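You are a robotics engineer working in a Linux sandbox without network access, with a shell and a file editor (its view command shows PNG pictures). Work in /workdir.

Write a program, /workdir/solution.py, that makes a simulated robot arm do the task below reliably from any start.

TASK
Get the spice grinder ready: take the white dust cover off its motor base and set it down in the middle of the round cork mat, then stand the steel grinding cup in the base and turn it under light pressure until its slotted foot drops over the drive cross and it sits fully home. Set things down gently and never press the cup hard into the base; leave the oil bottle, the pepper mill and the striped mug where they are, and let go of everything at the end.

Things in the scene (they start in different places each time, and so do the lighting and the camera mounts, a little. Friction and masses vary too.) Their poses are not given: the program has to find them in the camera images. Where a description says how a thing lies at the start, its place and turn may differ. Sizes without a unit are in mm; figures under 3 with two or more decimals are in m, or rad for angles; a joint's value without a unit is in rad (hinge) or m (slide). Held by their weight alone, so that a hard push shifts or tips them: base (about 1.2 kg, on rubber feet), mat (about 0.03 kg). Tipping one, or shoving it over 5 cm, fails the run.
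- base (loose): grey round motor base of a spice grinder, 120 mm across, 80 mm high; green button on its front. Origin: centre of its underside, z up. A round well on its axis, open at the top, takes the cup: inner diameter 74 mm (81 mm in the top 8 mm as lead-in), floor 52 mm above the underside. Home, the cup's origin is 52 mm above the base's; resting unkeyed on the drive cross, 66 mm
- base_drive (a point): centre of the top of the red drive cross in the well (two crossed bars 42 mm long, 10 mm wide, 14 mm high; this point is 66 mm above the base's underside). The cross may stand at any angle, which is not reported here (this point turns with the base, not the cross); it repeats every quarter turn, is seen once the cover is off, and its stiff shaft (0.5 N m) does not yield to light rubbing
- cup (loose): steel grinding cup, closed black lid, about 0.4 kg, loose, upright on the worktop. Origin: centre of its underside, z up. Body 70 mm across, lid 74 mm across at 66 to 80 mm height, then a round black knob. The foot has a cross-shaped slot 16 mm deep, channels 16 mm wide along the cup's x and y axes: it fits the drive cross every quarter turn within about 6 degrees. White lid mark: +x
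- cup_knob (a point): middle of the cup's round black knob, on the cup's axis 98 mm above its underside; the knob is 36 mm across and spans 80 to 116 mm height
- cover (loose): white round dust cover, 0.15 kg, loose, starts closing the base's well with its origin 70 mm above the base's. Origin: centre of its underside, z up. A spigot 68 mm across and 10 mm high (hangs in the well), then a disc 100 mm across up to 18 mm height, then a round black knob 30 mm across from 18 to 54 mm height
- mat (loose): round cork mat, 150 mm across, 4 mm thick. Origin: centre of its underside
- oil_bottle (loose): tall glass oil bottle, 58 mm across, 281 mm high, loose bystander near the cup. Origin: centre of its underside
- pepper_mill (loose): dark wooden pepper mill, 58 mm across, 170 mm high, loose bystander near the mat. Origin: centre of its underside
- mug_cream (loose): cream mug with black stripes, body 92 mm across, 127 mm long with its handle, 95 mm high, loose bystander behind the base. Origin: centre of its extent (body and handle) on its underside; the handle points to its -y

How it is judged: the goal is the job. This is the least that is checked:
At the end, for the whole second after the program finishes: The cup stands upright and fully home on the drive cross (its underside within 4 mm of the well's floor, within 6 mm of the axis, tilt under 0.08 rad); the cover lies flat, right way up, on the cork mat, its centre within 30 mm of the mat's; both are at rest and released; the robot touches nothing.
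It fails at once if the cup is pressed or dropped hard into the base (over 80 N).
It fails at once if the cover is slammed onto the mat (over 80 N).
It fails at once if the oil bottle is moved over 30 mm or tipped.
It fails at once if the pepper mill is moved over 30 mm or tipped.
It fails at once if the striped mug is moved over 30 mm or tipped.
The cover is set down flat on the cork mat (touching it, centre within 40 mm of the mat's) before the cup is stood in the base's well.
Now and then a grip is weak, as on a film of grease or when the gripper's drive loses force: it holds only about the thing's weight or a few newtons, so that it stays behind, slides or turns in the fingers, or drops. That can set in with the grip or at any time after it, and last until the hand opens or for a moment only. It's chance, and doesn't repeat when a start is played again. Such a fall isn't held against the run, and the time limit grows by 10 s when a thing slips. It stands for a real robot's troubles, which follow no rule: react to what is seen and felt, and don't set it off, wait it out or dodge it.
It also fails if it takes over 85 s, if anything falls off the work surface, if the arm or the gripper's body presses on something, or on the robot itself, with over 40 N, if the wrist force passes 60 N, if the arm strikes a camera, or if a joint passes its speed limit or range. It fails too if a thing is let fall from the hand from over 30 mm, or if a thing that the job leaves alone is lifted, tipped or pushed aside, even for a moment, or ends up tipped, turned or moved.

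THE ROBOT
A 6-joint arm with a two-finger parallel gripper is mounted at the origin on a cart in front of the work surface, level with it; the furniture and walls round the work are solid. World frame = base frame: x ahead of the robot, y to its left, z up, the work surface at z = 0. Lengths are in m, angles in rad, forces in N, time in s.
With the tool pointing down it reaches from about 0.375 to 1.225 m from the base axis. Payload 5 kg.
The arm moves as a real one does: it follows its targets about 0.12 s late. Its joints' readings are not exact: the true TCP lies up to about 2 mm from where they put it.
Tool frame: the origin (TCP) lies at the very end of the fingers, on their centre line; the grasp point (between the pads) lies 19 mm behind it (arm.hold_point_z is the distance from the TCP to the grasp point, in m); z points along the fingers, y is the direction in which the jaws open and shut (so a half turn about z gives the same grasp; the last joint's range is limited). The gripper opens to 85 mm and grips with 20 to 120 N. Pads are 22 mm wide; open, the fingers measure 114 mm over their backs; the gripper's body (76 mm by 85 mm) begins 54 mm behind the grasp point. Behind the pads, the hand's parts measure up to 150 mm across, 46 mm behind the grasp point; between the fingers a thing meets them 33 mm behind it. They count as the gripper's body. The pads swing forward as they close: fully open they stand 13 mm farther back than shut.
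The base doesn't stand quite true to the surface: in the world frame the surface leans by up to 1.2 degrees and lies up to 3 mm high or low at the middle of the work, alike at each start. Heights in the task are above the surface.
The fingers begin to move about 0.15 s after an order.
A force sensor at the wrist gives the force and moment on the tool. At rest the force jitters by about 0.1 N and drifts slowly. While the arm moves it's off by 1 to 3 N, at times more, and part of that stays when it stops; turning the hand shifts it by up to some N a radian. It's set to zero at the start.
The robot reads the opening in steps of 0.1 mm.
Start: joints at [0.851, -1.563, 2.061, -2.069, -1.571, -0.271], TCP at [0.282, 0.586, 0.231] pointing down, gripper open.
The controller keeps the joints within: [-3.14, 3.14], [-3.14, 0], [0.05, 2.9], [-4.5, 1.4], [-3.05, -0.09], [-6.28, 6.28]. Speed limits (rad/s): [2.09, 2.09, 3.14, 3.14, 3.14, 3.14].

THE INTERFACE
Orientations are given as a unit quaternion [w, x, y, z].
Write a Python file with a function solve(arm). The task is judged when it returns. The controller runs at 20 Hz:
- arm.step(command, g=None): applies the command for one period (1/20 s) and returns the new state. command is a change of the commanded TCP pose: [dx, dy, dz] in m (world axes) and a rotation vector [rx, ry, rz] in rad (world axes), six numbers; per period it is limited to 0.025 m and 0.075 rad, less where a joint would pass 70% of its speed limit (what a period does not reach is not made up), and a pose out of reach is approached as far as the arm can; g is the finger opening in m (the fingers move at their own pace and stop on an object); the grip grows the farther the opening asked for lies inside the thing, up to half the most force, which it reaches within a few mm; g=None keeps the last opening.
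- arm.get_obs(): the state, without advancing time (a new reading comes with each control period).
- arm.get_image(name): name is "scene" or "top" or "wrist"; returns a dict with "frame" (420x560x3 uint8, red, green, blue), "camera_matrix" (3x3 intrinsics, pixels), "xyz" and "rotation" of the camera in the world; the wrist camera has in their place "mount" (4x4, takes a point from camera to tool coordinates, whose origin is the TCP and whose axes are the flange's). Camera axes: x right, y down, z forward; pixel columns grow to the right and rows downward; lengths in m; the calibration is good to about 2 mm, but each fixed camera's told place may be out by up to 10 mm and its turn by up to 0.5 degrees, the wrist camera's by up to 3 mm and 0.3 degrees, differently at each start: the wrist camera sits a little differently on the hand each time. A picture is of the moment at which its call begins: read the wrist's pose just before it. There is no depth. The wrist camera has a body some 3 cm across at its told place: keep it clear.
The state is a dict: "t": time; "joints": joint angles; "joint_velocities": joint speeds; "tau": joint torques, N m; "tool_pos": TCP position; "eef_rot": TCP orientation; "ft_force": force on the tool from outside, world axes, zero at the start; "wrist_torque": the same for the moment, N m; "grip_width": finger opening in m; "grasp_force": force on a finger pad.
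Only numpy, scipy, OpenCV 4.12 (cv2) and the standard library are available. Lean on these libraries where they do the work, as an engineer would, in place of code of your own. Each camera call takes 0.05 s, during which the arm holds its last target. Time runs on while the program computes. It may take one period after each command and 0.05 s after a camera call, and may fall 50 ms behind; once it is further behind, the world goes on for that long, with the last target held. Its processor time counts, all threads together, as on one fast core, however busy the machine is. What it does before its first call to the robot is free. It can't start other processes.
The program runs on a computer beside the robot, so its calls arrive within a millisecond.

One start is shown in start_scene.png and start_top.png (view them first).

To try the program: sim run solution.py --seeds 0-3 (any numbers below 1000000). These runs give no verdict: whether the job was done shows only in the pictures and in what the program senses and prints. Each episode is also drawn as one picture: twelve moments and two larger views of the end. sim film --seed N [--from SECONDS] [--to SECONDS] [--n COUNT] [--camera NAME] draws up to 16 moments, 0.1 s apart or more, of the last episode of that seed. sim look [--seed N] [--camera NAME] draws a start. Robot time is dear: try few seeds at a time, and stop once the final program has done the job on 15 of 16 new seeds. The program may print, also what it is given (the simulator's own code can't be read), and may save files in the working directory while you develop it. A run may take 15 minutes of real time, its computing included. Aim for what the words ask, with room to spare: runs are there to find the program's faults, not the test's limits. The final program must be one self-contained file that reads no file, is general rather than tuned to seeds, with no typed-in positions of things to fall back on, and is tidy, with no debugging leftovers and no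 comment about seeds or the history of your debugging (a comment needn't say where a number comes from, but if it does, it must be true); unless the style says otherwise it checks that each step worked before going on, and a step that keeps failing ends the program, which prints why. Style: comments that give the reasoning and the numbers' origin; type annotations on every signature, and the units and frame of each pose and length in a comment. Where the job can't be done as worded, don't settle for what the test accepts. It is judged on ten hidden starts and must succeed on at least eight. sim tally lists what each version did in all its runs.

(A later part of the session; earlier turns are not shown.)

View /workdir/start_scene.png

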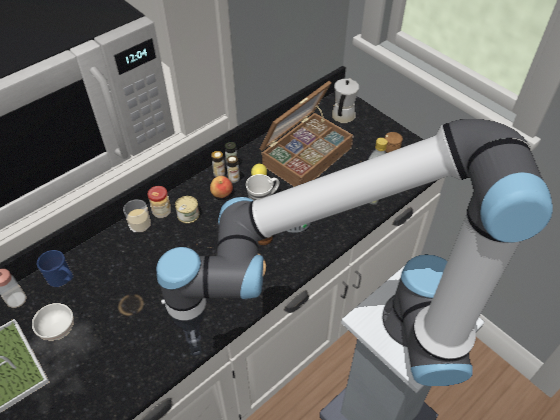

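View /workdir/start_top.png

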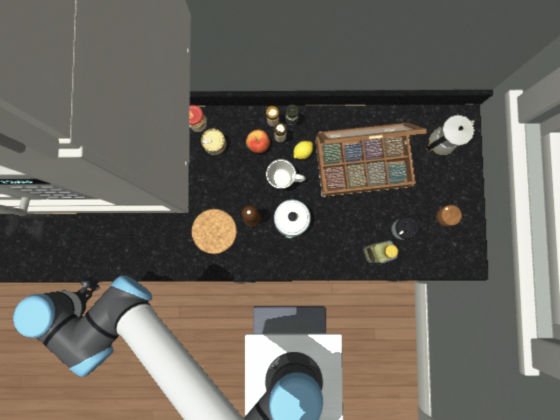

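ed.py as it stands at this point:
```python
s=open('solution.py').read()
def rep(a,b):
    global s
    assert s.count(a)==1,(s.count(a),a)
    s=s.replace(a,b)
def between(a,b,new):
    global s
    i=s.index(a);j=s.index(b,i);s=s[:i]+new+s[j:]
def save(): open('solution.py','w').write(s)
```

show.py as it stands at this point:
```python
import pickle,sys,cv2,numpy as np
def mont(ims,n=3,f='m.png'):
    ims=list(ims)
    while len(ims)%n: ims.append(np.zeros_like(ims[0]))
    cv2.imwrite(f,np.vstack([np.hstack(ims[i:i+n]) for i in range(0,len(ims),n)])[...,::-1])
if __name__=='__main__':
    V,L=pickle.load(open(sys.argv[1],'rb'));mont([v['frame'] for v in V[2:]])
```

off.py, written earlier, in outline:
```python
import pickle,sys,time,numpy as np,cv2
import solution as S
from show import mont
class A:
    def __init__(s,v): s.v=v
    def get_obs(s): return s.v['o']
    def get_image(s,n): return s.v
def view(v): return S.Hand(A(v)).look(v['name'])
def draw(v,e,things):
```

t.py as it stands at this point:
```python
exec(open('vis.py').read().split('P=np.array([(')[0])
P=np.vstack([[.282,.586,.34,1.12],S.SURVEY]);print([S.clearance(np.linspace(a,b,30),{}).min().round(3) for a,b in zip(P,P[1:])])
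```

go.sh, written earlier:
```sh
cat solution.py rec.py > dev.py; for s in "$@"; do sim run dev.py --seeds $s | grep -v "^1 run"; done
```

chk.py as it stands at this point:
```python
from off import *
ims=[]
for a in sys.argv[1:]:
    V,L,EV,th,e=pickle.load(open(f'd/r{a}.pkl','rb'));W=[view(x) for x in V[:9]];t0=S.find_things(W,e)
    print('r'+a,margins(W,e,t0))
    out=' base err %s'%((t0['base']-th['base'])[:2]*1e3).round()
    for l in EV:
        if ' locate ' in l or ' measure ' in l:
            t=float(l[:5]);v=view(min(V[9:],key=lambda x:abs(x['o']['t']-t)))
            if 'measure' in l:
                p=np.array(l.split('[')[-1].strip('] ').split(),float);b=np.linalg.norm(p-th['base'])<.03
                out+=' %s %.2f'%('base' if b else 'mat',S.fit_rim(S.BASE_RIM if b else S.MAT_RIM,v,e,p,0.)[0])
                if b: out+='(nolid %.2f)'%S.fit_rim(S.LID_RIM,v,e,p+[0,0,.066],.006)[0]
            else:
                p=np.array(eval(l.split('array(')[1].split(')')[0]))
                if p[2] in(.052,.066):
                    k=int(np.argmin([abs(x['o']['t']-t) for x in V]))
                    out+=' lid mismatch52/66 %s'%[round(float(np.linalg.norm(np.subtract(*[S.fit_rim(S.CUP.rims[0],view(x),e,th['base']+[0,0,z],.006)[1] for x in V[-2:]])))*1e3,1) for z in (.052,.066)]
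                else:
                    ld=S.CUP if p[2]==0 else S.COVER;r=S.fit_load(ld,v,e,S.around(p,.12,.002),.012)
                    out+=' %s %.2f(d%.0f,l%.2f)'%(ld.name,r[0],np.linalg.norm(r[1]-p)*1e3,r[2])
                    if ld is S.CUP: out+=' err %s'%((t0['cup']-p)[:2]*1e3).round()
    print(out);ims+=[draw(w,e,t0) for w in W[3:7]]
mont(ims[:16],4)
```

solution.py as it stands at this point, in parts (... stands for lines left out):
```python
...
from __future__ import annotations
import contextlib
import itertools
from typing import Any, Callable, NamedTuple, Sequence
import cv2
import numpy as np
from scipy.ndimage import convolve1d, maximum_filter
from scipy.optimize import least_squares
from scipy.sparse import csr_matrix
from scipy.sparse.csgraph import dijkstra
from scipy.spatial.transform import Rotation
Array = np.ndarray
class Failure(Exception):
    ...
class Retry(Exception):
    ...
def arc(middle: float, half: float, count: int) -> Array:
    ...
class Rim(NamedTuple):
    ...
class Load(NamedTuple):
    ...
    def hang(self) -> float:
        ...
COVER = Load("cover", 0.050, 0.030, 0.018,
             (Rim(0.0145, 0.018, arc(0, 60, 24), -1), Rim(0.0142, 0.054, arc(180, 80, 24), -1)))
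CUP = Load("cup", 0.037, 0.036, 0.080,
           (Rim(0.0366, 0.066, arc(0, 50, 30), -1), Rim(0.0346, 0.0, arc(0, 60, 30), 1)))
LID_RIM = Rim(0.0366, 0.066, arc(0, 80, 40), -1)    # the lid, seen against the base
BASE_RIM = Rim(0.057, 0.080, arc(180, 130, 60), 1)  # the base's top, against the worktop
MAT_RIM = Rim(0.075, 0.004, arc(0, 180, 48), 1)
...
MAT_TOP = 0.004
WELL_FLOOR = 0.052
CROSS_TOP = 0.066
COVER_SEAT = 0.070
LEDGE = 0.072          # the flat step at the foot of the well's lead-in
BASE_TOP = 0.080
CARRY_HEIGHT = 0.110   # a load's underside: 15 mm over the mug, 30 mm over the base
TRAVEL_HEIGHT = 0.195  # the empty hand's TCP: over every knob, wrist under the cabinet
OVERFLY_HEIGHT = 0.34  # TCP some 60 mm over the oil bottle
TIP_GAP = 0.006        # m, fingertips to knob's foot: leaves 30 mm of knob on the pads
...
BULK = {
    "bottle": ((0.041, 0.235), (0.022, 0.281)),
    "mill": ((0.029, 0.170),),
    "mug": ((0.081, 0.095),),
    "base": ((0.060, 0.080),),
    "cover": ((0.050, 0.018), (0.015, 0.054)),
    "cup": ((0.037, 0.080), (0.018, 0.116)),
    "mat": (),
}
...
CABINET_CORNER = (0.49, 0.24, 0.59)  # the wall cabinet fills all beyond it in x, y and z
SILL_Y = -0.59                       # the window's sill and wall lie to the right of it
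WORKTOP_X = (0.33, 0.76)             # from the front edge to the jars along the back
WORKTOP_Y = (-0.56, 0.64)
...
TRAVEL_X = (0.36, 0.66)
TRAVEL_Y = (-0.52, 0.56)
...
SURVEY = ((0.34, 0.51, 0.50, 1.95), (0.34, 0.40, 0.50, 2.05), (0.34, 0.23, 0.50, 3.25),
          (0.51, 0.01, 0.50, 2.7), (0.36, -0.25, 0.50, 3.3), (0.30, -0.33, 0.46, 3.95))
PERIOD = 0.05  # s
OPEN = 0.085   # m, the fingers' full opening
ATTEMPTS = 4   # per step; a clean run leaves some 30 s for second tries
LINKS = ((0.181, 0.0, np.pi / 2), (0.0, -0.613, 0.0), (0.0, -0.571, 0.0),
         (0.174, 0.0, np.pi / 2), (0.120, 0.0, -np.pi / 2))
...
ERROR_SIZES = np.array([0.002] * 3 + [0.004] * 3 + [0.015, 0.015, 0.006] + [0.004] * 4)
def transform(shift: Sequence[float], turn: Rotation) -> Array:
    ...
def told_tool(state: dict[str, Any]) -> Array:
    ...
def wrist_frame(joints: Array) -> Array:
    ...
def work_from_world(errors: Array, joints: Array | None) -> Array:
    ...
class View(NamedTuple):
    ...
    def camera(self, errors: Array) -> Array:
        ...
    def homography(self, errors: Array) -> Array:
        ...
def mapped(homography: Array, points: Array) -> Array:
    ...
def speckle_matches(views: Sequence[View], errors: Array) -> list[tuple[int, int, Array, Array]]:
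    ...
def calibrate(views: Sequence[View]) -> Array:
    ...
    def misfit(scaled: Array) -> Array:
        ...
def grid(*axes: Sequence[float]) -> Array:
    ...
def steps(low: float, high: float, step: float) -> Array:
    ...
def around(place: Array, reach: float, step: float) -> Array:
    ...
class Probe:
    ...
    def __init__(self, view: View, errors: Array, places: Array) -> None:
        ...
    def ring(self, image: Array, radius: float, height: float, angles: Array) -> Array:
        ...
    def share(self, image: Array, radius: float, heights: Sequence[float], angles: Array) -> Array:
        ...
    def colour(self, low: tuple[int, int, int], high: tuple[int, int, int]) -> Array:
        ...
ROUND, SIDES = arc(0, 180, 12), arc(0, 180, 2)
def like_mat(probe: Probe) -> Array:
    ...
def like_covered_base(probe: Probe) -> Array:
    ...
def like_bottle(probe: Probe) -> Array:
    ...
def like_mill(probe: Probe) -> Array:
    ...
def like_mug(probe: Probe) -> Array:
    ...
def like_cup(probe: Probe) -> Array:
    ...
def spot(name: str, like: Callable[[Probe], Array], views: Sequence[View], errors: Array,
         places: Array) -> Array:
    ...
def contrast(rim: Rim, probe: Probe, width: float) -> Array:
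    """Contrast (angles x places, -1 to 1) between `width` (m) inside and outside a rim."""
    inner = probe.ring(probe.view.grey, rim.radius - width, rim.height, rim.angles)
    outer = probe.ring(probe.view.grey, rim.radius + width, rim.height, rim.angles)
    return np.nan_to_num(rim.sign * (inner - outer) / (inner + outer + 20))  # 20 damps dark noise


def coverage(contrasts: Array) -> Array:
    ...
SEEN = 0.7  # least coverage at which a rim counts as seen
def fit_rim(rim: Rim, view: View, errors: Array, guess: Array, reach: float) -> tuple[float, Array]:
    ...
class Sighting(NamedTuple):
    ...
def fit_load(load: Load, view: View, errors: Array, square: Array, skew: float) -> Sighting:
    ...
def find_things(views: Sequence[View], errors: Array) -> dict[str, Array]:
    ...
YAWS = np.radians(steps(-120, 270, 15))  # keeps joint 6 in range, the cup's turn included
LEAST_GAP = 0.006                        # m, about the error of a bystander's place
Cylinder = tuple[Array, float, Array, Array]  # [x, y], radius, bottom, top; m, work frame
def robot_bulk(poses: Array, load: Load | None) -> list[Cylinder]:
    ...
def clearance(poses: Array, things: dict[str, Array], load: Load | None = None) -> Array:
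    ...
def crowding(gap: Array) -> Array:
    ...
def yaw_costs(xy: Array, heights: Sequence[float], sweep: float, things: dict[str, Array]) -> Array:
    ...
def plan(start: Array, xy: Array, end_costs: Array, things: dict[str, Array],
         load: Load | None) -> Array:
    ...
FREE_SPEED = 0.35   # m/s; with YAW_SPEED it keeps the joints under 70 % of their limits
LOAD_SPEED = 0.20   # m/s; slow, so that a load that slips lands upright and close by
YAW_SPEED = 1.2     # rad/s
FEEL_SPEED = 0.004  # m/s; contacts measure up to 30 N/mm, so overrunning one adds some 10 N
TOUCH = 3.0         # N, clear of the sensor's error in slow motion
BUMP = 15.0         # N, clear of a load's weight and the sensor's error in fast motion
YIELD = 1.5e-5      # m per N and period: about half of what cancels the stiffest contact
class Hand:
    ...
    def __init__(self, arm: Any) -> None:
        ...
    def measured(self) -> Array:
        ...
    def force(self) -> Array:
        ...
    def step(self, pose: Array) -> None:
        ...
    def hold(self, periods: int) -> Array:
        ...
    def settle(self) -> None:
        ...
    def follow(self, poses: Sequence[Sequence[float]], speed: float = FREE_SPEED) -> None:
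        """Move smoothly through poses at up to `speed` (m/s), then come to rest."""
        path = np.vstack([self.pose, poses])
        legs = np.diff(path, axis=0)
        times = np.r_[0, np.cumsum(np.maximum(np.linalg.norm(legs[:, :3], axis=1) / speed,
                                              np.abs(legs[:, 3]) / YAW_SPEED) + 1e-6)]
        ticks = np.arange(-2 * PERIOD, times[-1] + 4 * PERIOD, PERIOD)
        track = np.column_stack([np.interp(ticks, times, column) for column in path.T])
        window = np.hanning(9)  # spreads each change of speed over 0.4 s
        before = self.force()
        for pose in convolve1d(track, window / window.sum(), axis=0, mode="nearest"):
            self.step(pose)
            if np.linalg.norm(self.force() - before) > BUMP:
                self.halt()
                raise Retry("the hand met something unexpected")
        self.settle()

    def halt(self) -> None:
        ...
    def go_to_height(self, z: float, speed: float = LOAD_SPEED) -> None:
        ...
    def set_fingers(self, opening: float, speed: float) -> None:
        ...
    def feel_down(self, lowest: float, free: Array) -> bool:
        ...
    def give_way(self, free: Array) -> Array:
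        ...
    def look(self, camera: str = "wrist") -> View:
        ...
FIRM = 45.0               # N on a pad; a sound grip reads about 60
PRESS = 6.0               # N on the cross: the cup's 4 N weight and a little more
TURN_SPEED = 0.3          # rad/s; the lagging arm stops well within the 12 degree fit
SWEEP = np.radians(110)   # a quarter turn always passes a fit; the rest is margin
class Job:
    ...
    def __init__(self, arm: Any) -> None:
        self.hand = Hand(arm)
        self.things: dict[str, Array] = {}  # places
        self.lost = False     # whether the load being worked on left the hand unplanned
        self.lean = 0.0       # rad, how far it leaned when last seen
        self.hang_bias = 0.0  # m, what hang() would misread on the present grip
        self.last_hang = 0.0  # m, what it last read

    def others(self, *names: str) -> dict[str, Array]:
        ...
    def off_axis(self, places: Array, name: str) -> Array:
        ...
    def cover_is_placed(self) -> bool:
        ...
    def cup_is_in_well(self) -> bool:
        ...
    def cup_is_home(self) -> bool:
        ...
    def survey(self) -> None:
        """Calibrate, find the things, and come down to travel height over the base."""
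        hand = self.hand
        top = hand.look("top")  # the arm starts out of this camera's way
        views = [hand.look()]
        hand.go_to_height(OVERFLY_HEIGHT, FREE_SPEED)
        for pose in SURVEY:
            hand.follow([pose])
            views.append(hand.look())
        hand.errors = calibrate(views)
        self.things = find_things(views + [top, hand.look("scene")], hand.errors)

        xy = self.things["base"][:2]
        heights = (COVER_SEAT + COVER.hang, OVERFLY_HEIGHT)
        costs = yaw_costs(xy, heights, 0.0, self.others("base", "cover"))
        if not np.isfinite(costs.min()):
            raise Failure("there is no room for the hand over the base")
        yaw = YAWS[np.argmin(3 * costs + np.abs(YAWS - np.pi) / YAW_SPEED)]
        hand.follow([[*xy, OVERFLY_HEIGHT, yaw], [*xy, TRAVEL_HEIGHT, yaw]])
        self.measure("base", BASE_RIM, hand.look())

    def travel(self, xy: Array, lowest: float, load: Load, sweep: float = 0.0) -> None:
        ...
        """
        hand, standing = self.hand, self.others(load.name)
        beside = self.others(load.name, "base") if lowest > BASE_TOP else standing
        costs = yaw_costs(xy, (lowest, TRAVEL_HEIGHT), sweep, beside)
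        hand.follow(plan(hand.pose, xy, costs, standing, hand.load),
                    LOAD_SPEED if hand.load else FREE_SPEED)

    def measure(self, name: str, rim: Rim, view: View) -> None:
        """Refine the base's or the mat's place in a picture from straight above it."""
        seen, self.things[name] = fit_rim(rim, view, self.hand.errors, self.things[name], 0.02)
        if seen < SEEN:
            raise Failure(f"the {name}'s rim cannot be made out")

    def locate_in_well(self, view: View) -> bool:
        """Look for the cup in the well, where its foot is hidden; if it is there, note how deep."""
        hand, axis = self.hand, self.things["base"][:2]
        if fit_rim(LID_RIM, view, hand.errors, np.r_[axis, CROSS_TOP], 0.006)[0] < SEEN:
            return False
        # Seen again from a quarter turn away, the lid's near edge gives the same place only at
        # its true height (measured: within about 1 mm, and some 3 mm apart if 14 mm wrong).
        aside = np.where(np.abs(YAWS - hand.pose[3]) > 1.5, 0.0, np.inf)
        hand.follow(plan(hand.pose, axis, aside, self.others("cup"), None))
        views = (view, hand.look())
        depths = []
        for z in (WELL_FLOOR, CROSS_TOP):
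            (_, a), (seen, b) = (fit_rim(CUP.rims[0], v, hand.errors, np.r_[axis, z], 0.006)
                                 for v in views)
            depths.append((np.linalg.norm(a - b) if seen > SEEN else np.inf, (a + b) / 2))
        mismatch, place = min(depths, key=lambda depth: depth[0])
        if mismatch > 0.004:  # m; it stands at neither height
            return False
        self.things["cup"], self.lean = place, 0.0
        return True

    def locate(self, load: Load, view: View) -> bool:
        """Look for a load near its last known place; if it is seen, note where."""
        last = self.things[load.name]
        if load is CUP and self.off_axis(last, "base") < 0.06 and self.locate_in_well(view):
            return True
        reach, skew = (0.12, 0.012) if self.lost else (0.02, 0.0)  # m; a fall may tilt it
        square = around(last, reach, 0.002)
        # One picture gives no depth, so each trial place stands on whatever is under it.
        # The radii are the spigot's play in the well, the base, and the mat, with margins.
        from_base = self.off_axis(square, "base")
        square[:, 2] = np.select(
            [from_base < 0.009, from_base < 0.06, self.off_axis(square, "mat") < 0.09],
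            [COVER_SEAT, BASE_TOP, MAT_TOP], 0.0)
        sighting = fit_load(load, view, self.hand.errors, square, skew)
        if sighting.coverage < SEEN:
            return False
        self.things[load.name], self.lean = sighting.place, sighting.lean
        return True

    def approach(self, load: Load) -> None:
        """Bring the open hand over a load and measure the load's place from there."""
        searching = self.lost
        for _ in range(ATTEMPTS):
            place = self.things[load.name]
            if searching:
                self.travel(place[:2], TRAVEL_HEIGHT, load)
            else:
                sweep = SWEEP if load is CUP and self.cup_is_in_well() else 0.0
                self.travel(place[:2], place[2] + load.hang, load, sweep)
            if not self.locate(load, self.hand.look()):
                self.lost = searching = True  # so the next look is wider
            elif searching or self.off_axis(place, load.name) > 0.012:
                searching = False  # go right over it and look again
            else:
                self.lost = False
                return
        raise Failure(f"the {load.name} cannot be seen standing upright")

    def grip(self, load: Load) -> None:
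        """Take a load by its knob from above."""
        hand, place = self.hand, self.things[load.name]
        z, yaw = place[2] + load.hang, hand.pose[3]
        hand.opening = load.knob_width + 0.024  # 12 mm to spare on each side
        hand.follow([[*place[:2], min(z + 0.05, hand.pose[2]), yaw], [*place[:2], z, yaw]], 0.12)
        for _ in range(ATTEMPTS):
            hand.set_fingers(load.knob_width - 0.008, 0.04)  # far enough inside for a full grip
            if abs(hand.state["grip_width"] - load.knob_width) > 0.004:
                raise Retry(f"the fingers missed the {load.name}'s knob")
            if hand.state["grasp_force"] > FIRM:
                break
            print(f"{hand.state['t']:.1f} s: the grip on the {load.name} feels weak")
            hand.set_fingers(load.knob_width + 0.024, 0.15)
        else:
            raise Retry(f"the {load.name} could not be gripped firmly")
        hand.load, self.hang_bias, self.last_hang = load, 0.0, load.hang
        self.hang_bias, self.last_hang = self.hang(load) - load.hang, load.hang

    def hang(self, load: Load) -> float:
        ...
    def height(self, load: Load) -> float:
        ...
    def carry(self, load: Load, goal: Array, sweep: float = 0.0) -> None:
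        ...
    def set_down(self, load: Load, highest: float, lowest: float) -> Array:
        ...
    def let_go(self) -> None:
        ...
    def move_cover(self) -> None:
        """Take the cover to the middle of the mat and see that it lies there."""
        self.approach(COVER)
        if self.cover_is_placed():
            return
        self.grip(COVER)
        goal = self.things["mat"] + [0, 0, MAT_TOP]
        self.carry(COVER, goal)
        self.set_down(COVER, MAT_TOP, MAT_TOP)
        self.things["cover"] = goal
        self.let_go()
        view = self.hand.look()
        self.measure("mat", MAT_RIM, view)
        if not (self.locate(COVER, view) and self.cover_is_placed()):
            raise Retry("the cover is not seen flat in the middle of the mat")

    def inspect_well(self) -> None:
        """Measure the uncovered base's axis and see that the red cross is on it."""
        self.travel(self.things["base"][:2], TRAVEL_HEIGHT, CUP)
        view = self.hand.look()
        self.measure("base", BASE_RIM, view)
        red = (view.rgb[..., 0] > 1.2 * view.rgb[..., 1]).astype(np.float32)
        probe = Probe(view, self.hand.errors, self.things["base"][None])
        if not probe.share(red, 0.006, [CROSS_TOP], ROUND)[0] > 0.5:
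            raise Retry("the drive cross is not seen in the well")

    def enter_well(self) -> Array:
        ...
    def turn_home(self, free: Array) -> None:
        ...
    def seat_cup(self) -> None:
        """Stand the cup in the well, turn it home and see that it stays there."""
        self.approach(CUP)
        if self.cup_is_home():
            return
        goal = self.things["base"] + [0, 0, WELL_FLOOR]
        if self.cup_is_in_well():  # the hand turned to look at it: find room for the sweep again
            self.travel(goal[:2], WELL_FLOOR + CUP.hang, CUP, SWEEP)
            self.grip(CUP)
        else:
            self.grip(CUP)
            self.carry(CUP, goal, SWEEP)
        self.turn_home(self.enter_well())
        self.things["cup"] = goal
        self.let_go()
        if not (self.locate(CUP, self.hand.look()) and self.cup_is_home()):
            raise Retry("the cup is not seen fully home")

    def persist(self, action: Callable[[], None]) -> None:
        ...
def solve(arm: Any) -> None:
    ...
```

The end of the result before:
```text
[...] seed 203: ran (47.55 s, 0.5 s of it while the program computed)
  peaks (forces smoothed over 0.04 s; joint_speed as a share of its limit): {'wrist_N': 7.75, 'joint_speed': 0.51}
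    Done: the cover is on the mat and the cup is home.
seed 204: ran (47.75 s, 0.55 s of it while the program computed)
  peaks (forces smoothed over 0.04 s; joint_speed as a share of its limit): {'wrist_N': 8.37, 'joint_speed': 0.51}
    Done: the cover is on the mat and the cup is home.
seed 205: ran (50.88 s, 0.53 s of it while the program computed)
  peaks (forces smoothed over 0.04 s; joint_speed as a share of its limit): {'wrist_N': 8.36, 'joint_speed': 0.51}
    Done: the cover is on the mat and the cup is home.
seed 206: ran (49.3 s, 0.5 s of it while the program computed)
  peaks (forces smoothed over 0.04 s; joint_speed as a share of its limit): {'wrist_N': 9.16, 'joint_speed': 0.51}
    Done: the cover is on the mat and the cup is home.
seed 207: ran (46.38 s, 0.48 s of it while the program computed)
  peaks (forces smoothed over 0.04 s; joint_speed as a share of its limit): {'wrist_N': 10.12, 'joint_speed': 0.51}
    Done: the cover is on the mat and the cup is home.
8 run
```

```bash
cd /workdir; sim run solution.py --seeds 208-215 | grep -v -E "drawn|printed"; sim tally; ls pics | grep -E "_2[01][0-9].png"
```

```text
seed 208: ran (45.61 s, 0.46 s of it while the program computed)
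  peaks (forces smoothed over 0.04 s; joint_speed as a share of its limit): {'wrist_N': 11.85, 'joint_speed': 0.51}
    Done: the cover is on the mat and the cup is home.
seed 209: ran (51.82 s, 0.42 s of it while the program computed)
  peaks (forces smoothed over 0.04 s; joint_speed as a share of its limit): {'wrist_N': 8.91, 'joint_speed': 0.51}
    29.0 s: the hand met something unexpected
    35.2 s: the hand met something unexpected
    41.3 s: the hand met something unexpected
    47.3 s: the hand met something unexpected
    Stopped: seat_cup failed 4 times.
seed 210: ran (52.35 s, 0.45 s of it while the program computed)
  peaks (forces smoothed over 0.04 s; joint_speed as a share of its limit): {'wrist_N': 7.51, 'joint_speed': 0.51}
    Done: the cover is on the mat and the cup is home.
seed 211: ran (50.66 s, 0.41 s of it while the program computed)
  peaks (forces smoothed over 0.04 s; joint_speed as a share of its limit): {'wrist_N': 10.41, 'joint_speed': 0.51}
    Done: the cover is on the mat and the cup is home.
seed 212: ran (49.01 s, 0.51 s of it while the program computed)
  peaks (forces smoothed over 0.04 s; joint_speed as a share of its limit): {'wrist_N': 6.6, 'joint_speed': 0.51}
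    28.9 s: the grip on the cup feels weak
    Done: the cover is on the mat and the cup is home.
seed 213: ran (53.4 s, 0.5 s of it while the program computed)
  peaks (forces smoothed over 0.04 s; joint_speed as a share of its limit): {'wrist_N': 7.47, 'joint_speed': 0.51}
    30.2 s: the grip on the cup feels weak
    Done: the cover is on the mat and the cup is home.
seed 214: ran (50.94 s, 0.49 s of it while the program computed)
  peaks (forces smoothed over 0.04 s; joint_speed as a share of its limit): {'wrist_N': 8.34, 'joint_speed': 0.51}
    14.8 s: the grip on the cover feels weak
    Done: the cover is on the mat and the cup is home.
seed 215: ran (48.89 s, 0.49 s of it while the program computed)
  peaks (forces smoothed over 0.04 s; joint_speed as a share of its limit): {'wrist_N': 8.22, 'joint_speed': 0.51}
    29.3 s: the grip on the cup feels weak
    Done: the cover is on the mat and the cup is home.
8 run
version 1, p0.py: 1 runs, on seeds 1; peak wrist force 0 N, highest fall 0 mm, largest shift of a thing to be left alone 0 mm
version 2, p1.py: 7 runs, on seeds 0-2,4,7,10-11; peak wrist force 2 N, highest fall 0 mm, largest shift of a thing to be left alone 0 mm
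version 3, p2.py: 1 runs, on seeds 2; peak wrist force 2 N, highest fall 0 mm, largest shift of a thing to be left alone 0 mm
version 4, dev.py: 1 runs, on seeds 2; peak wrist force 17 N, highest fall 0 mm, largest shift of a thing to be left alone 0 mm
version 5, dev.py: 2 runs, on seeds 1,7; peak wrist force 10 N, highest fall 0 mm, largest shift of a thing to be left alone 0 mm
version 6, dev.py: 6 runs, on seeds 0,4,11,13,24,27; peak wrist force 13 N, highest fall 0 mm, largest shift of a thing to be left alone 0 mm
version 7, dev.py: 6 runs, on seeds 100-105; peak wrist force 12 N, highest fall 0 mm, largest shift of a thing to be left alone 0 mm
version 8, solution.py as it stands: 16 runs, on seeds 200-215; peak wrist force 12 N, highest fall 0 mm, largest shift of a thing to be left alone 1 mm
film_32_200.png
film_32_201.png
film_32_202.png
film_32_203.png
film_32_204.png
film_32_205.png
film_32_206.png
film_32_207.png
film_40_208.png
film_40_209.png
film_40_210.png
film_40_211.png
film_40_212.png
film_40_213.png
film_40_214.png
film_40_215.png
```

```bash
cd /workdir; sim film --seed 209 --from 26 --to 30.5 --n 12 --camera wrist; cp $(ls -t pics/* | head -1) m2.png
```

View /workdir/m2.png

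View /workdir/pics/film_40_209.png

```text
picture: /workdir/pics/part_0_209.png
```

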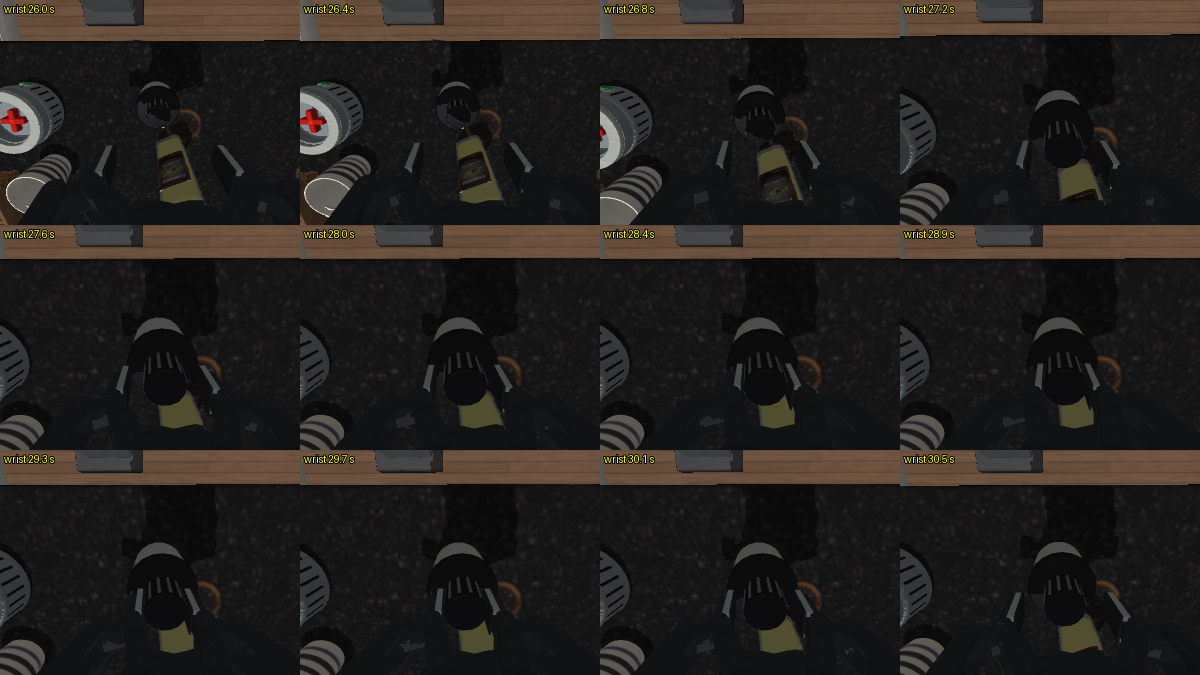

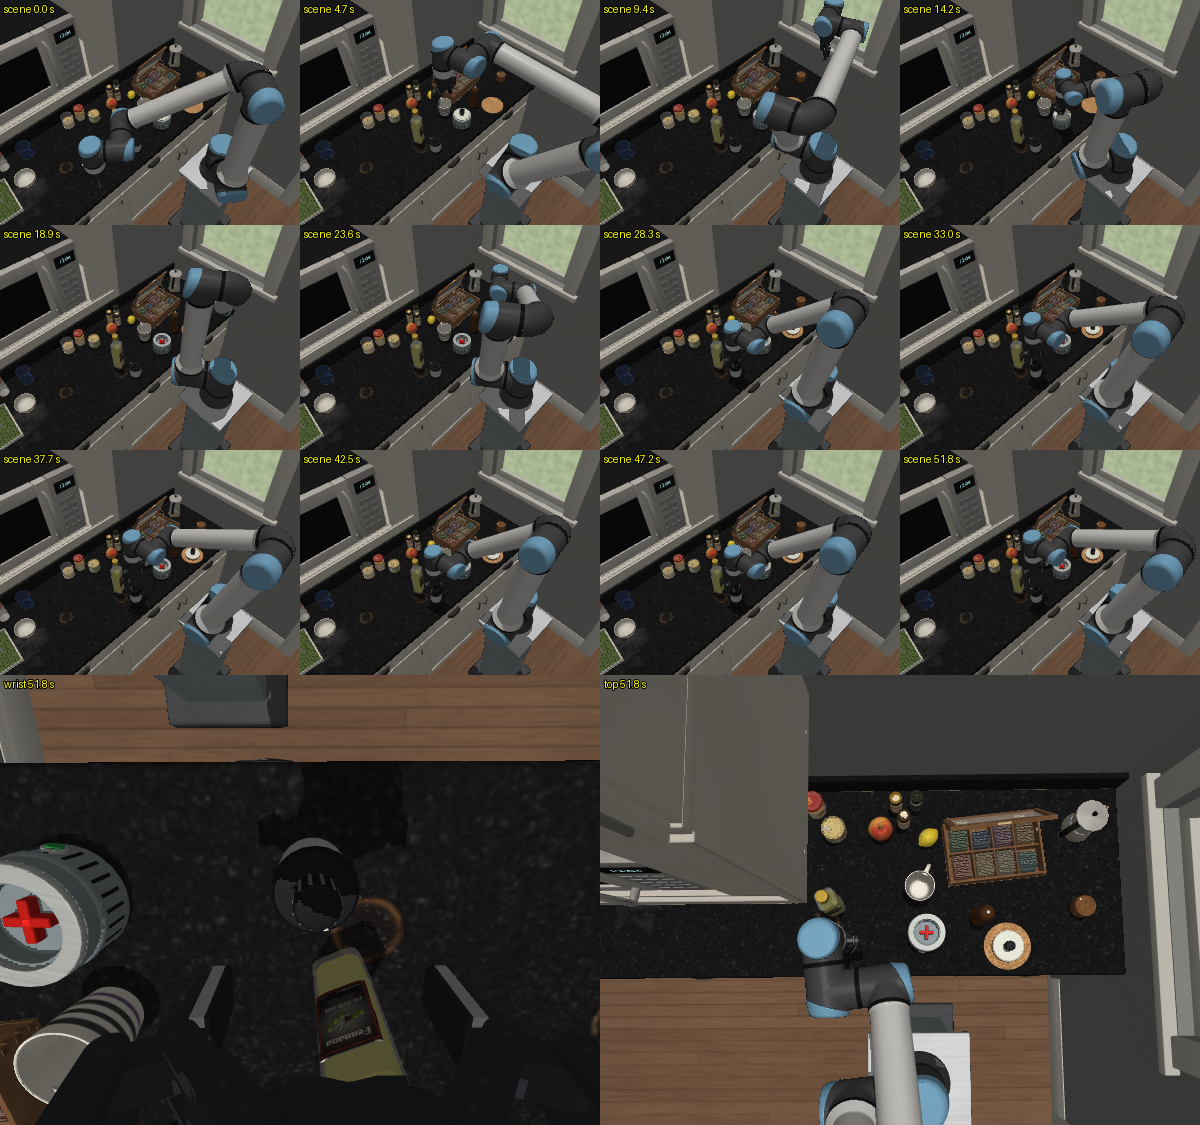

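```bash
cd /workdir; python3 - <<'E'
from ed import *
rep('''        before = self.force()
''','''        # Only a growing force is a bump: lifting relieves the push that gripping leaves.
        limit = np.linalg.norm(self.force()) + BUMP
''')
rep("if np.linalg.norm(self.force() - before) > BUMP:","if np.linalg.norm(self.force()) > limit:")
save()
E
for s in $(seq 200 215); do f=$(sim film --seed $s --n 2 --camera top | awk '{print $2}'); cp $f d/top_$s.png; done
python3 - <<'E'
from show import *
ims=[]
for s in range(200,216):
    im=cv2.imread(f'd/top_{s}.png')[...,::-1];h,w=im.shape[:2]
    if s==200: print(im.shape)
    w=h*4//3;a,b=im[:,:w],im[:,w:2*w]
    d=np.abs(a.astype(int)-b).max(2);o=np.clip(b*1.3,0,255).astype(np.uint8);o[d>14]=o[d>14]//2+np.array([127,0,127],np.uint8)
    ims.append(cv2.resize(o[int(h*.2):int(h*.72),int(w*.2):int(w*.9)],(540,300),interpolation=cv2.INTER_NEAREST))
mont(ims,4)
E
```

View /workdir/m.png

```text
(450, 1200, 3)
```

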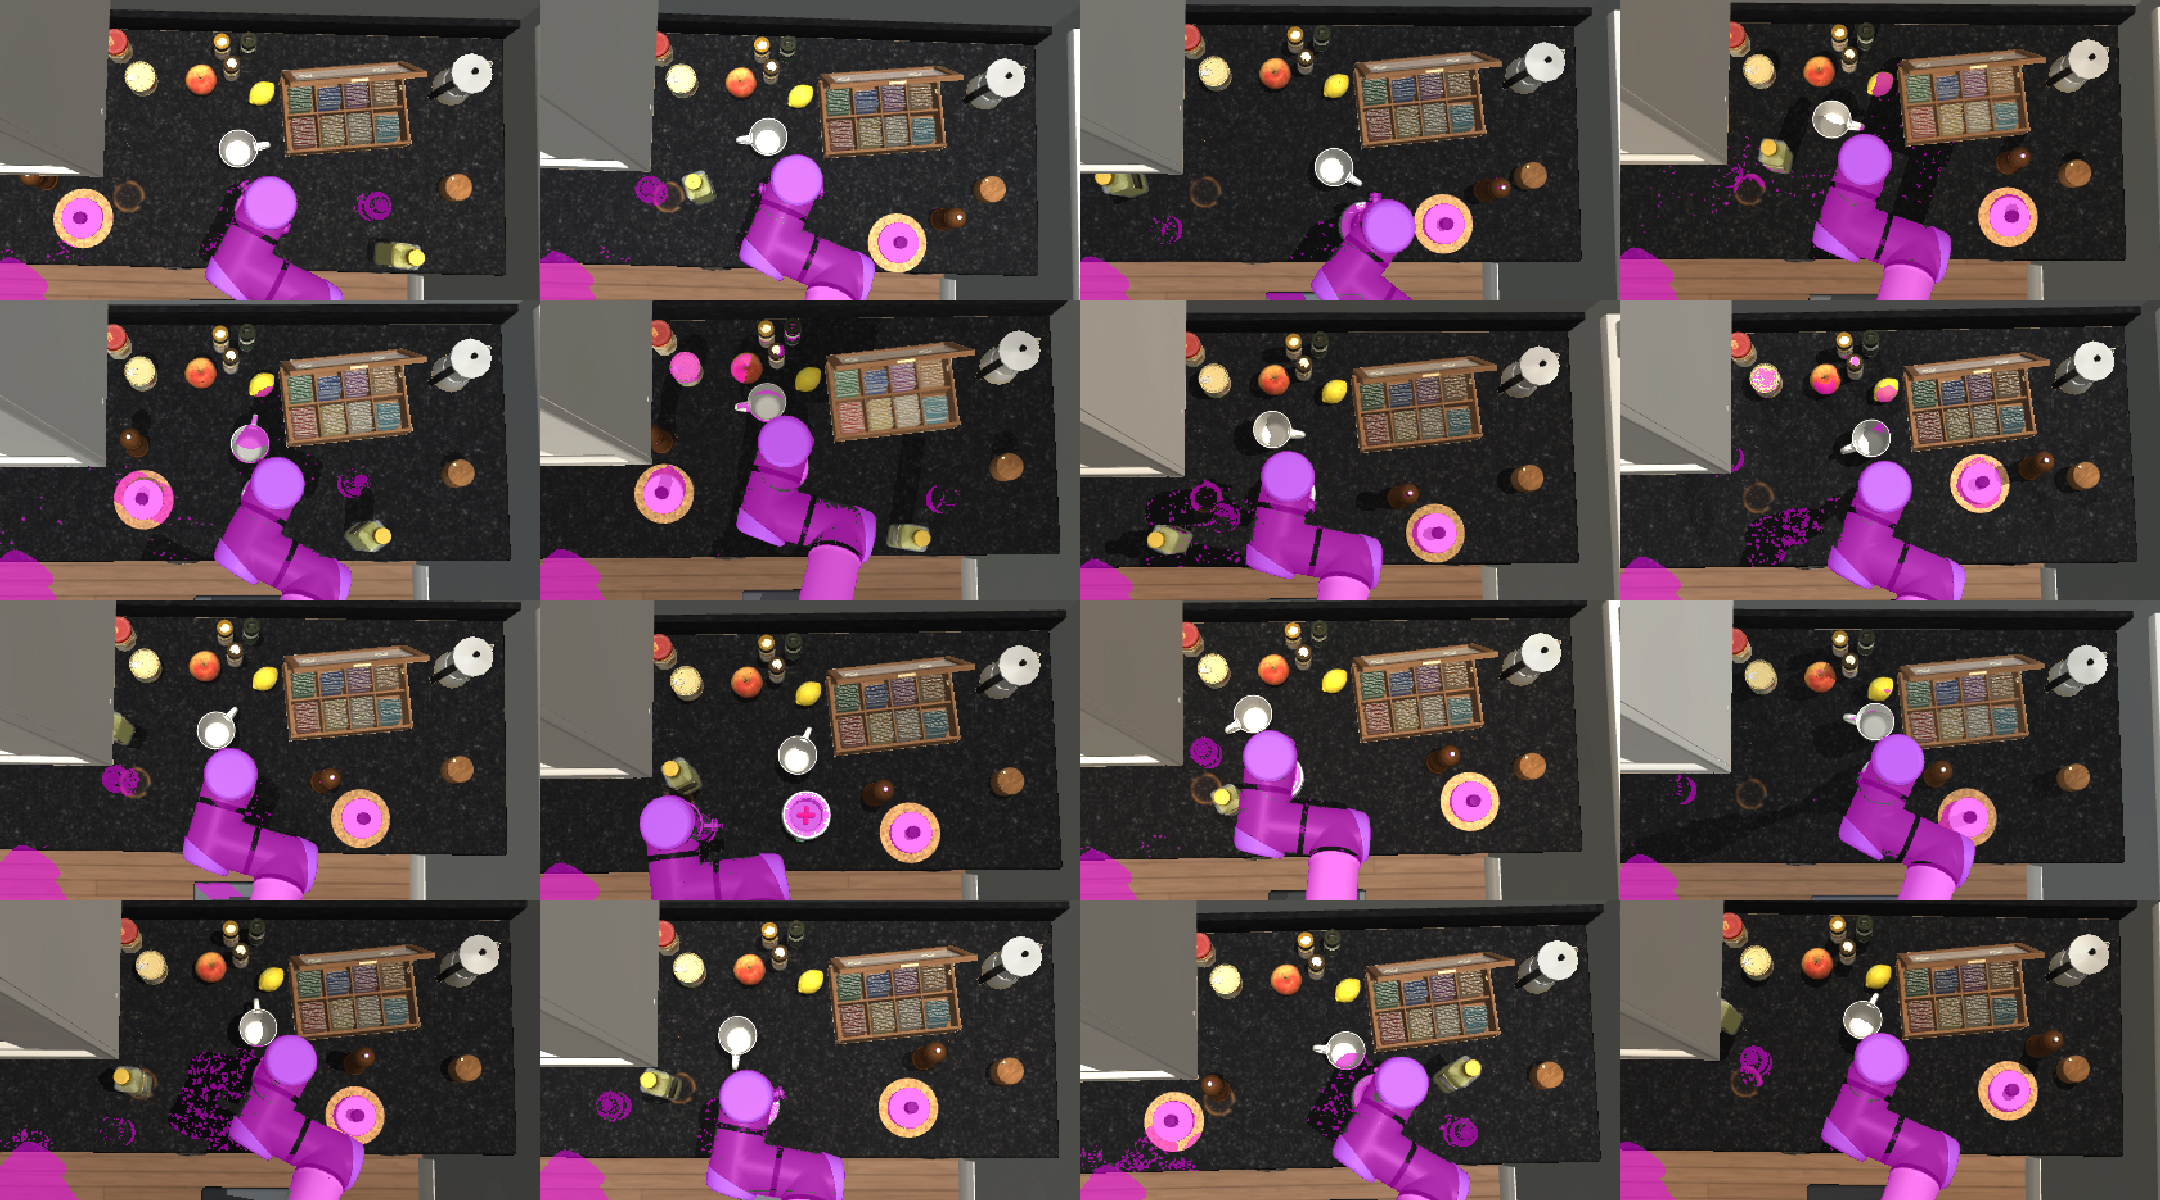

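```bash
cd /workdir; sim run solution.py --seeds 209 | tee d/o.txt | grep -v -E "drawn|printed"; grep -q Done d/o.txt && sim run solution.py --seeds 300-307 | grep -v -E "drawn|printed"
```

```text
seed 209: ran (46.19 s, 0.54 s of it while the program computed)
  peaks (forces smoothed over 0.04 s; joint_speed as a share of its limit): {'wrist_N': 8.79, 'joint_speed': 0.51}
    Done: the cover is on the mat and the cup is home.
1 run
seed 300: ran (48.24 s, 0.54 s of it while the program computed)
  peaks (forces smoothed over 0.04 s; joint_speed as a share of its limit): {'wrist_N': 9.73, 'joint_speed': 0.51}
    Done: the cover is on the mat and the cup is home.
seed 301: ran (15.5 s, 0.55 s of it while the program computed)
  peaks (forces smoothed over 0.04 s; joint_speed as a share of its limit): {'wrist_N': 2.48, 'joint_speed': 0.51}
    Stopped: the cover cannot be seen standing upright.
seed 302: ran (47.06 s, 0.51 s of it while the program computed)
  peaks (forces smoothed over 0.04 s; joint_speed as a share of its limit): {'wrist_N': 10.77, 'joint_speed': 0.51}
    Done: the cover is on the mat and the cup is home.
seed 303: ran (48.33 s, 0.58 s of it while the program computed)
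  peaks (forces smoothed over 0.04 s; joint_speed as a share of its limit): {'wrist_N': 8.07, 'joint_speed': 0.51}
    Done: the cover is on the mat and the cup is home.
seed 304: ran (45.45 s, 0.5 s of it while the program computed)
  peaks (forces smoothed over 0.04 s; joint_speed as a share of its limit): {'wrist_N': 10.64, 'joint_speed': 0.51}
    Done: the cover is on the mat and the cup is home.
seed 305: ran (50.39 s, 0.54 s of it while the program computed)
  peaks (forces smoothed over 0.04 s; joint_speed as a share of its limit): {'wrist_N': 10.07, 'joint_speed': 0.51}
    15.1 s: the grip on the cover feels weak
    Done: the cover is on the mat and the cup is home.
seed 306: ran (47.93 s, 0.48 s of it while the program computed)
  peaks (forces smoothed over 0.04 s; joint_speed as a share of its limit): {'wrist_N': 11.42, 'joint_speed': 0.52}
    Done: the cover is on the mat and the cup is home.
seed 307: ran (49.28 s, 0.48 s of it while the program computed)
  peaks (forces smoothed over 0.04 s; joint_speed as a share of its limit): {'wrist_N': 7.15, 'joint_speed': 0.51}
    Done: the cover is on the mat and the cup is home.
8 run
```

```bash
cd /workdir; sh go.sh 301; cat > t.py <<'E'
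from off import *
V,L,EV,th,e=pickle.load(open('d/r15.pkl','rb'));print('\n'.join(EV));print(e*1e3)
v=view(V[10])
for r in S.COVER.rims:
    s,p=S.fit_rim(r,v,e,th['base']+[0,0,.07],0.);print(s,p,S.contrast(r,S.Probe(v,e,p[None]),.001)[:,0].round(2))
print(v.grey[185:255:2,302])
mont([v.rgb,cv2.resize(v.rgb[150:270,220:380],(560,420),interpolation=cv2.INTER_CUBIC)],2)
E
python3 t.py
```

View /workdir/m.png

```text
seed 301: ran (15.42 s, 0.47 s of it while the program computed)
  peaks (forces smoothed over 0.04 s; joint_speed as a share of its limit): {'wrist_N': 2.48, 'joint_speed': 0.51}
  printed:
    Stopped: the cover cannot be seen standing upright.
    saved r15
seed 301 drawn, picture: /workdir/pics/film_50_301.png
12.28-12.28 measure [ 0.564  0.082  0.195 -2.618] [0.5646 0.0824 0.    ]
 0.00-12.28 survey [ 0.564  0.082  0.195 -2.618] 
12.28-12.72 travel [ 0.564  0.082  0.195 -2.618] 
12.72-12.72 locate [ 0.564  0.082  0.195 -2.618] (False, array([0.564, 0.082, 0.07 ]), 0.0)
12.72-13.18 travel [ 0.564  0.082  0.195 -2.618] 
13.18-13.18 locate [ 0.564  0.082  0.195 -2.618] (False, array([0.564, 0.082, 0.07 ]), 0.0)
13.18-13.62 travel [ 0.564  0.082  0.195 -2.618] 
13.62-13.62 locate [ 0.564  0.082  0.195 -2.618] (False, array([0.564, 0.082, 0.07 ]), 0.0)
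13.62-14.07 travel [ 0.564  0.082  0.195 -2.618] 
14.07-14.07 locate [ 0.564  0.082  0.195 -2.618] (False, array([0.564, 0.082, 0.07 ]), 0.0)
[ 1.4358 -2.0829 -1.1634 -0.9746  1.5026  5.244  -5.4227 -3.7045 -0.3157  0.4792  0.2666 -5.8078 -3.8689]
0.615993320941925 [0.566  0.0824 0.07  ] [0.08 0.05 0.1  0.09 0.1  0.08 0.08 0.06 0.07 0.07 0.06 0.07 0.06 0.05 0.05 0.07 0.08 0.09 0.09 0.08 0.06 0.07 0.08 0.07]
0.8661591410636902 [0.565  0.0816 0.07  ] [0.11 0.11 0.1  0.11 0.11 0.1  0.1  0.1  0.11 0.11 0.12 0.14 0.16 0.18 0.2  0.21 0.21 0.21 0.19 0.18 0.17 0.15 0.13 0.13]
[234. 235. 236. 237. 237. 239. 224. 204. 209. 210. 212. 212. 201. 200. 199. 196. 194. 191. 188. 182. 181. 179. 178. 177. 177. 175. 176. 179. 178. 173. 250. 255. 255.
 255. 255.]
```

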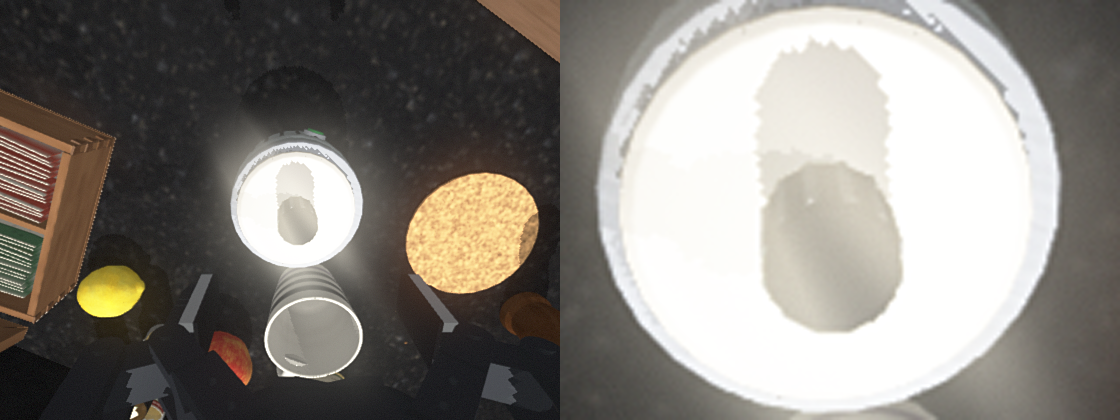

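```bash
cd /workdir; python3 - <<'E'
from ed import *
rep('''"""Contrast (angles x places, -1 to 1) between''','''"""Contrast (angles x places) between''')
rep('''    return np.nan_to_num(rim.sign * (inner - outer) / (inner + outer + 20))  # 20 damps dark noise
''','''    # Shade scales an edge with the grey level, but glare adds light without strengthening
    # it, so the level is capped; the 20 damps the noise in the dark.
    return np.nan_to_num(rim.sign * (inner - outer) / np.minimum(inner + outer + 20, 240))
''')
between('    def measure(self','    def locate_in_well','''    def turn_aside(self) -> None:
        """Turn the empty hand a quarter turn or more on the spot, for a different view."""
        pose = self.hand.pose
        costs = np.where(np.abs(YAWS - pose[3]) > 1.5, 0.0, np.inf)
        self.hand.follow(plan(pose, pose[:2], costs, self.others("cover", "cup"), None))

    def measure(self, name: str, rim: Rim) -> None:
        """Refine the base's or the mat's place; the hand must be straight above it."""
        for _ in range(ATTEMPTS):
            seen, place = fit_rim(rim, self.hand.look(), self.hand.errors, self.things[name], 0.02)
            if seen > SEEN:
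                self.things[name] = place
                return
            self.turn_aside()
        raise Failure(f"the {name}'s rim cannot be made out")

''')
rep('self.measure("base", BASE_RIM, hand.look())','self.measure("base", BASE_RIM)')
rep('''        aside = np.where(np.abs(YAWS - hand.pose[3]) > 1.5, 0.0, np.inf)
        hand.follow(plan(hand.pose, axis, aside, self.others("cup"), None))
''','''        self.turn_aside()
''')
rep('''    def locate(self, load: Load, view: View) -> bool:''','''    def locate(self, load: Load) -> bool:''')
rep('''        last = self.things[load.name]
''','''        view, last = self.hand.look(), self.things[load.name]
''')
between('''        searching = self.lost''','''        raise Failure(f"the {load.name} cannot be seen''','''        for _ in range(ATTEMPTS):
            place = self.things[load.name]
            self.travel(place[:2], TRAVEL_HEIGHT if self.lost else place[2] + load.hang, load)
            if not self.locate(load):
                self.lost = True   # so the next look is wider
                self.turn_aside()  # and glare and shade fall differently
            elif self.off_axis(place, load.name) < 0.012:  # else look again from right above
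                self.lost = False
                return
''')
rep('''    def grip(self, load: Load) -> None:
        """Take a load by its knob from above."""
        hand, place = self.hand, self.things[load.name]
''','''    def grip(self, load: Load, sweep: float = 0.0) -> None:
        """Take a load by its knob from above, with room to turn it by `sweep` (rad)."""
        hand, place = self.hand, self.things[load.name]
        self.travel(place[:2], place[2] + load.hang, load, sweep)
''')
rep('''        view = self.hand.look()
        self.measure("mat", MAT_RIM, view)
        if not (self.locate(COVER, view)''','''        self.measure("mat", MAT_RIM)
        if not (self.locate(COVER)''')
rep('''        view = self.hand.look()
        self.measure("base", BASE_RIM, view)
        red = (view.rgb[..., 0] > 1.2 * view.rgb[..., 1]).astype(np.float32)
''','''        self.measure("base", BASE_RIM)
        view = self.hand.look()
        red = (view.rgb[..., 0] > view.rgb[..., 1] + 20.0).astype(np.float32)  # even in glare
''')
rep('''        if self.cup_is_in_well():  # the hand turned to look at it: find room for the sweep again
            self.travel(goal[:2], WELL_FLOOR + CUP.hang, CUP, SWEEP)
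            self.grip(CUP)
''','''        if self.cup_is_in_well():  # after a slip it may only need turning
            self.grip(CUP, SWEEP)
''')
rep("self.locate(CUP, self.hand.look())","self.locate(CUP)")
rep("# whether the load being worked on left the hand unplanned","# whether the load being worked on has to be searched for")
save()
E
awk 'length>100' solution.py; python3 t.py | tail -5 | cut -c1-60; python3 chk.py 9 10 11 12 13 14 15 | cut -c1-260; sed 's/V\[:9\]/V[:7]/; s/V\[9:\]/V[7:]/' chk.py > chk7.py; python3 chk7.py 3 4 5 6 7 8 | grep err
cat > t2.py <<'E'
from off import *
# false positives of the wide search: look for cup / cover where they are not
for a in range(3,15):
    V,L,EV,th,e=pickle.load(open(f'd/r{a}.pkl','rb'))
    t=[float(l[:5]) for l in EV if ' measure ' in l][-1];v=view(min(V,key=lambda x:abs(x['o']['t']-t)))
    print([round(S.fit_load(ld,v,e,S.around(th['base']+[0,0,z],r,.002),.012)[0],2) for ld in (S.CUP,S.COVER) for z,r in ((0,.16),(.08,.06))],end=' ')
E
python3 t2.py
```

```text
[ 1.4358 -2.0829 -1.1634 -0.9746  1.5026  5.244  -5.4227 -3.
0.863471269607544 [0.566  0.0824 0.07  ] [0.15 0.1  0.18 0.1
0.9847000241279602 [0.565  0.0816 0.07  ] [0.22 0.21 0.2  0.
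[234. 235. 236. 237. 237. 239. 224. 204. 209. 210. 212. 212.
 255. 255.]
r9 base(0.542,0.026) 2.0/0.4@0.72,0.08  mat(0.506,0.277) 5.5/0.9@0.52,0.23  bottle(0.500,-0.193) 2.9/0.6@0.72,-0.05  mill(0.640,0.259) 3.4/0.5@0.53,-0.52  mug(0.676,0.078) 2.0/0.5@0.44,-0.18  cup(0.540,-0.314) 1.9/0.6@0.72,0.16  
 base err [-4.  2.] base 1.00(nolid 0.12) cover 0.98(d5,l0.27) mat 1.00 cover 0.99(d5,l0.28) base 1.00(nolid 0.26) cup 0.93(d0,l0.00) err [-2.  0.] lid mismatch52/66 [0.4, 4.0]
r10 base(0.551,-0.024) 3.0/0.5@0.73,0.02  mat(0.401,-0.287) 3.7/0.7@0.43,-0.33  bottle(0.617,0.267) 3.4/0.7@0.73,-0.03  mill(0.519,-0.331) 3.5/0.6@0.71,-0.17  mug(0.679,0.016) 2.0/0.4@0.45,-0.15  cup(0.489,0.316) 4.6/0.3@0.62,-0.48  
 base err [-1.  0.] base 1.00(nolid 0.15) cover 1.00(d0,l0.00) mat 1.00 cover 1.00(d0,l0.00) base 1.00(nolid 0.44) cup 0.97(d0,l0.00) err [2. 1.] lid mismatch52/66 [0.6, 3.4]
r11 base(0.539,0.054) 3.0/0.5@0.73,0.06  mat(0.416,0.285) 3.8/0.9@0.75,-0.06  bottle(0.483,-0.425) 3.0/0.9@0.74,-0.03  mill(0.485,0.401) 4.4/0.6@0.72,-0.16  mug(0.676,0.081) 1.8/0.5@0.44,-0.15  cup(0.396,-0.320) 2.5/0.3@0.38,0.55  
 base err [0. 1.] base 1.00(nolid 0.16) cover 1.00(d0,l0.00) mat 1.00 cover 1.00(d0,l0.00) base 1.00(nolid 0.26) cup 0.95(d0,l0.00) err [-2. -0.] lid mismatch52/66 [0.6, 3.0]
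r12 base(0.528,0.088) 1.7/0.5@0.68,0.16  mat(0.497,-0.376) 2.3/0.9@0.70,-0.14  bottle(0.458,0.209) 3.8/0.7@0.73,-0.01  mill(0.606,-0.458) 3.0/0.8@0.46,-0.28  mug(0.659,0.116) 2.8/0.4@0.46,-0.19  cup(0.570,0.280) 4.3/0.4@0.71,0.19  
 base err [-0.  1.] base 1.00(nolid 0.18) cover 1.00(d0,l0.00) mat 1.00 cover 1.00(d0,l0.00) base 1.00(nolid 0.35) cup 0.99(d0,l0.00) err [-2. -4.] lid mismatch52/66 [9.2, 3.3]
r13 base(0.537,0.046) 2.2/0.4@0.73,0.06  mat(0.514,0.398) 5.0/1.0@0.65,-0.16  bottle(0.493,-0.383) 3.5/0.8@0.71,-0.03  mill(0.636,0.343) 2.6/0.7@0.53,-0.50  mug(0.666,0.057) 1.5/0.4@0.73,-0.51  cup(0.405,-0.278) 2.1/0.2@0.59,0.01  
 base err [-1.  2.] base 0.98(nolid 0.08) cover 1.00(d0,l0.00) mat 1.00 cover 0.99(d0,l0.00) base 0.99(nolid 0.25) cup 0.97(d0,l0.00) err [-0.  1.] lid mismatch52/66 [0.4, 3.8]
r14 base(0.467,-0.008) 4.1/0.4@0.64,0.06  mat(0.433,0.323) 4.2/1.0@0.49,0.32  bottle(0.500,-0.400) 2.7/0.7@0.74,-0.01  mill(0.570,0.306) 5.9/0.5@0.63,-0.10  mug(0.601,0.042) 1.8/0.5@0.45,-0.17  cup(0.486,-0.263) 2.9/0.4@0.38,0.55  
 base err [-2. -1.] base 1.00(nolid 0.23) cover 1.00(d0,l0.00) mat 1.00 cover 1.00(d0,l0.00) base 1.00(nolid 0.31) cup 0.97(d0,l0.00) err [-1.  1.] lid mismatch52/66 [0.6, 3.1]
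r15 base(0.564,0.082) 2.2/0.4@0.69,0.19  mat(0.514,0.290) 3.2/1.0@0.56,-0.54  bottle(0.406,-0.266) 4.3/0.7@0.73,-0.04  mill(0.564,0.418) 2.0/0.6@0.52,0.39  mug(0.666,0.159) 2.1/0.4@0.62,0.02  cup(0.420,-0.386) 2.0/0.2@0.46,-0.34  
 base err [-1. -0.] base 1.00(nolid 0.13) cover 0.86(d2,l0.00) cover 0.86(d2,l0.00) cover 0.86(d2,l0.00) cover 0.86(d2,l0.00)
 base err [-1. -0.] base 1.00(nolid 0.23) cover 1.00(d0,l0.00) mat 1.00 cover 1.00(d0,l0.00) base 1.00(nolid 0.23) cup 0.94(d0,l0.00) err [3. 3.] lid mismatch52/66 [0.6, 3.7]
 base err [-2.  0.] base 1.00(nolid 0.20) cover 1.00(d0,l0.00) mat 1.00 cover 1.00(d0,l0.00) base 1.00(nolid 0.23) cup 0.97(d0,l0.00) err [3. 1.] lid mismatch52/66 [0.4, 3.4]
 base err [-0.  5.] base 1.00(nolid 0.05) cover 1.00(d0,l0.00) mat 0.97 cover 1.00(d0,l0.00) base 1.00(nolid 0.25) cup 0.99(d0,l0.00) err [-1. -0.] lid mismatch52/66 [0.6, 3.8]
 base err [-3. -0.] base 1.00(nolid 0.13) cover 1.00(d0,l0.00) mat 1.00 cover 1.00(d0,l0.00) base 1.00(nolid 0.24) cup 0.92(d0,l0.00) err [-1. -3.] lid mismatch52/66 [0.8, 3.2]
 base err [-1.  1.] base 1.00(nolid 0.15) cover 1.00(d0,l0.00) mat 1.00 cover 1.00(d0,l0.00) base 1.00(nolid 0.18) cup 0.92(d0,l0.00) err [-5. -0.] lid mismatch52/66 [1.2, 3.0]
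 base err [-0. -2.] base 1.00(nolid 0.22) cover 1.00(d0,l0.00) cover 1.00(d0,l0.00) mat 1.00 cover 1.00(d0,l0.00) base 1.00(nolid 0.35) cup 0.93(d0,l0.00) err [-1.  1.] cup 0.97(d0,l0.00) err [-0.  1.] lid mismatch52/66 [1.0, 3.2]
[0.76, 0.48, 0.55, 0.58] [0.54, 0.68, 0.56, 0.6] [0.96, 0.6, 0.67, 0.54] [0.92, 0.44, 0.6, 0.48] [0.86, 0.67, 0.63, 0.68] [0.98, 0.67, 0.7, 0.55] [0.96, 0.43, 0.39, 0.52] [0.8, 0.71, 0.69, 0.67] [0.9, 0.61, 0.72, 0.53] [0.93, 0.48, 0.51, 0.32] [0.53, 0.59, 0.4, 0.38] [0.94, 0.7, 0.58, 0.38]
```

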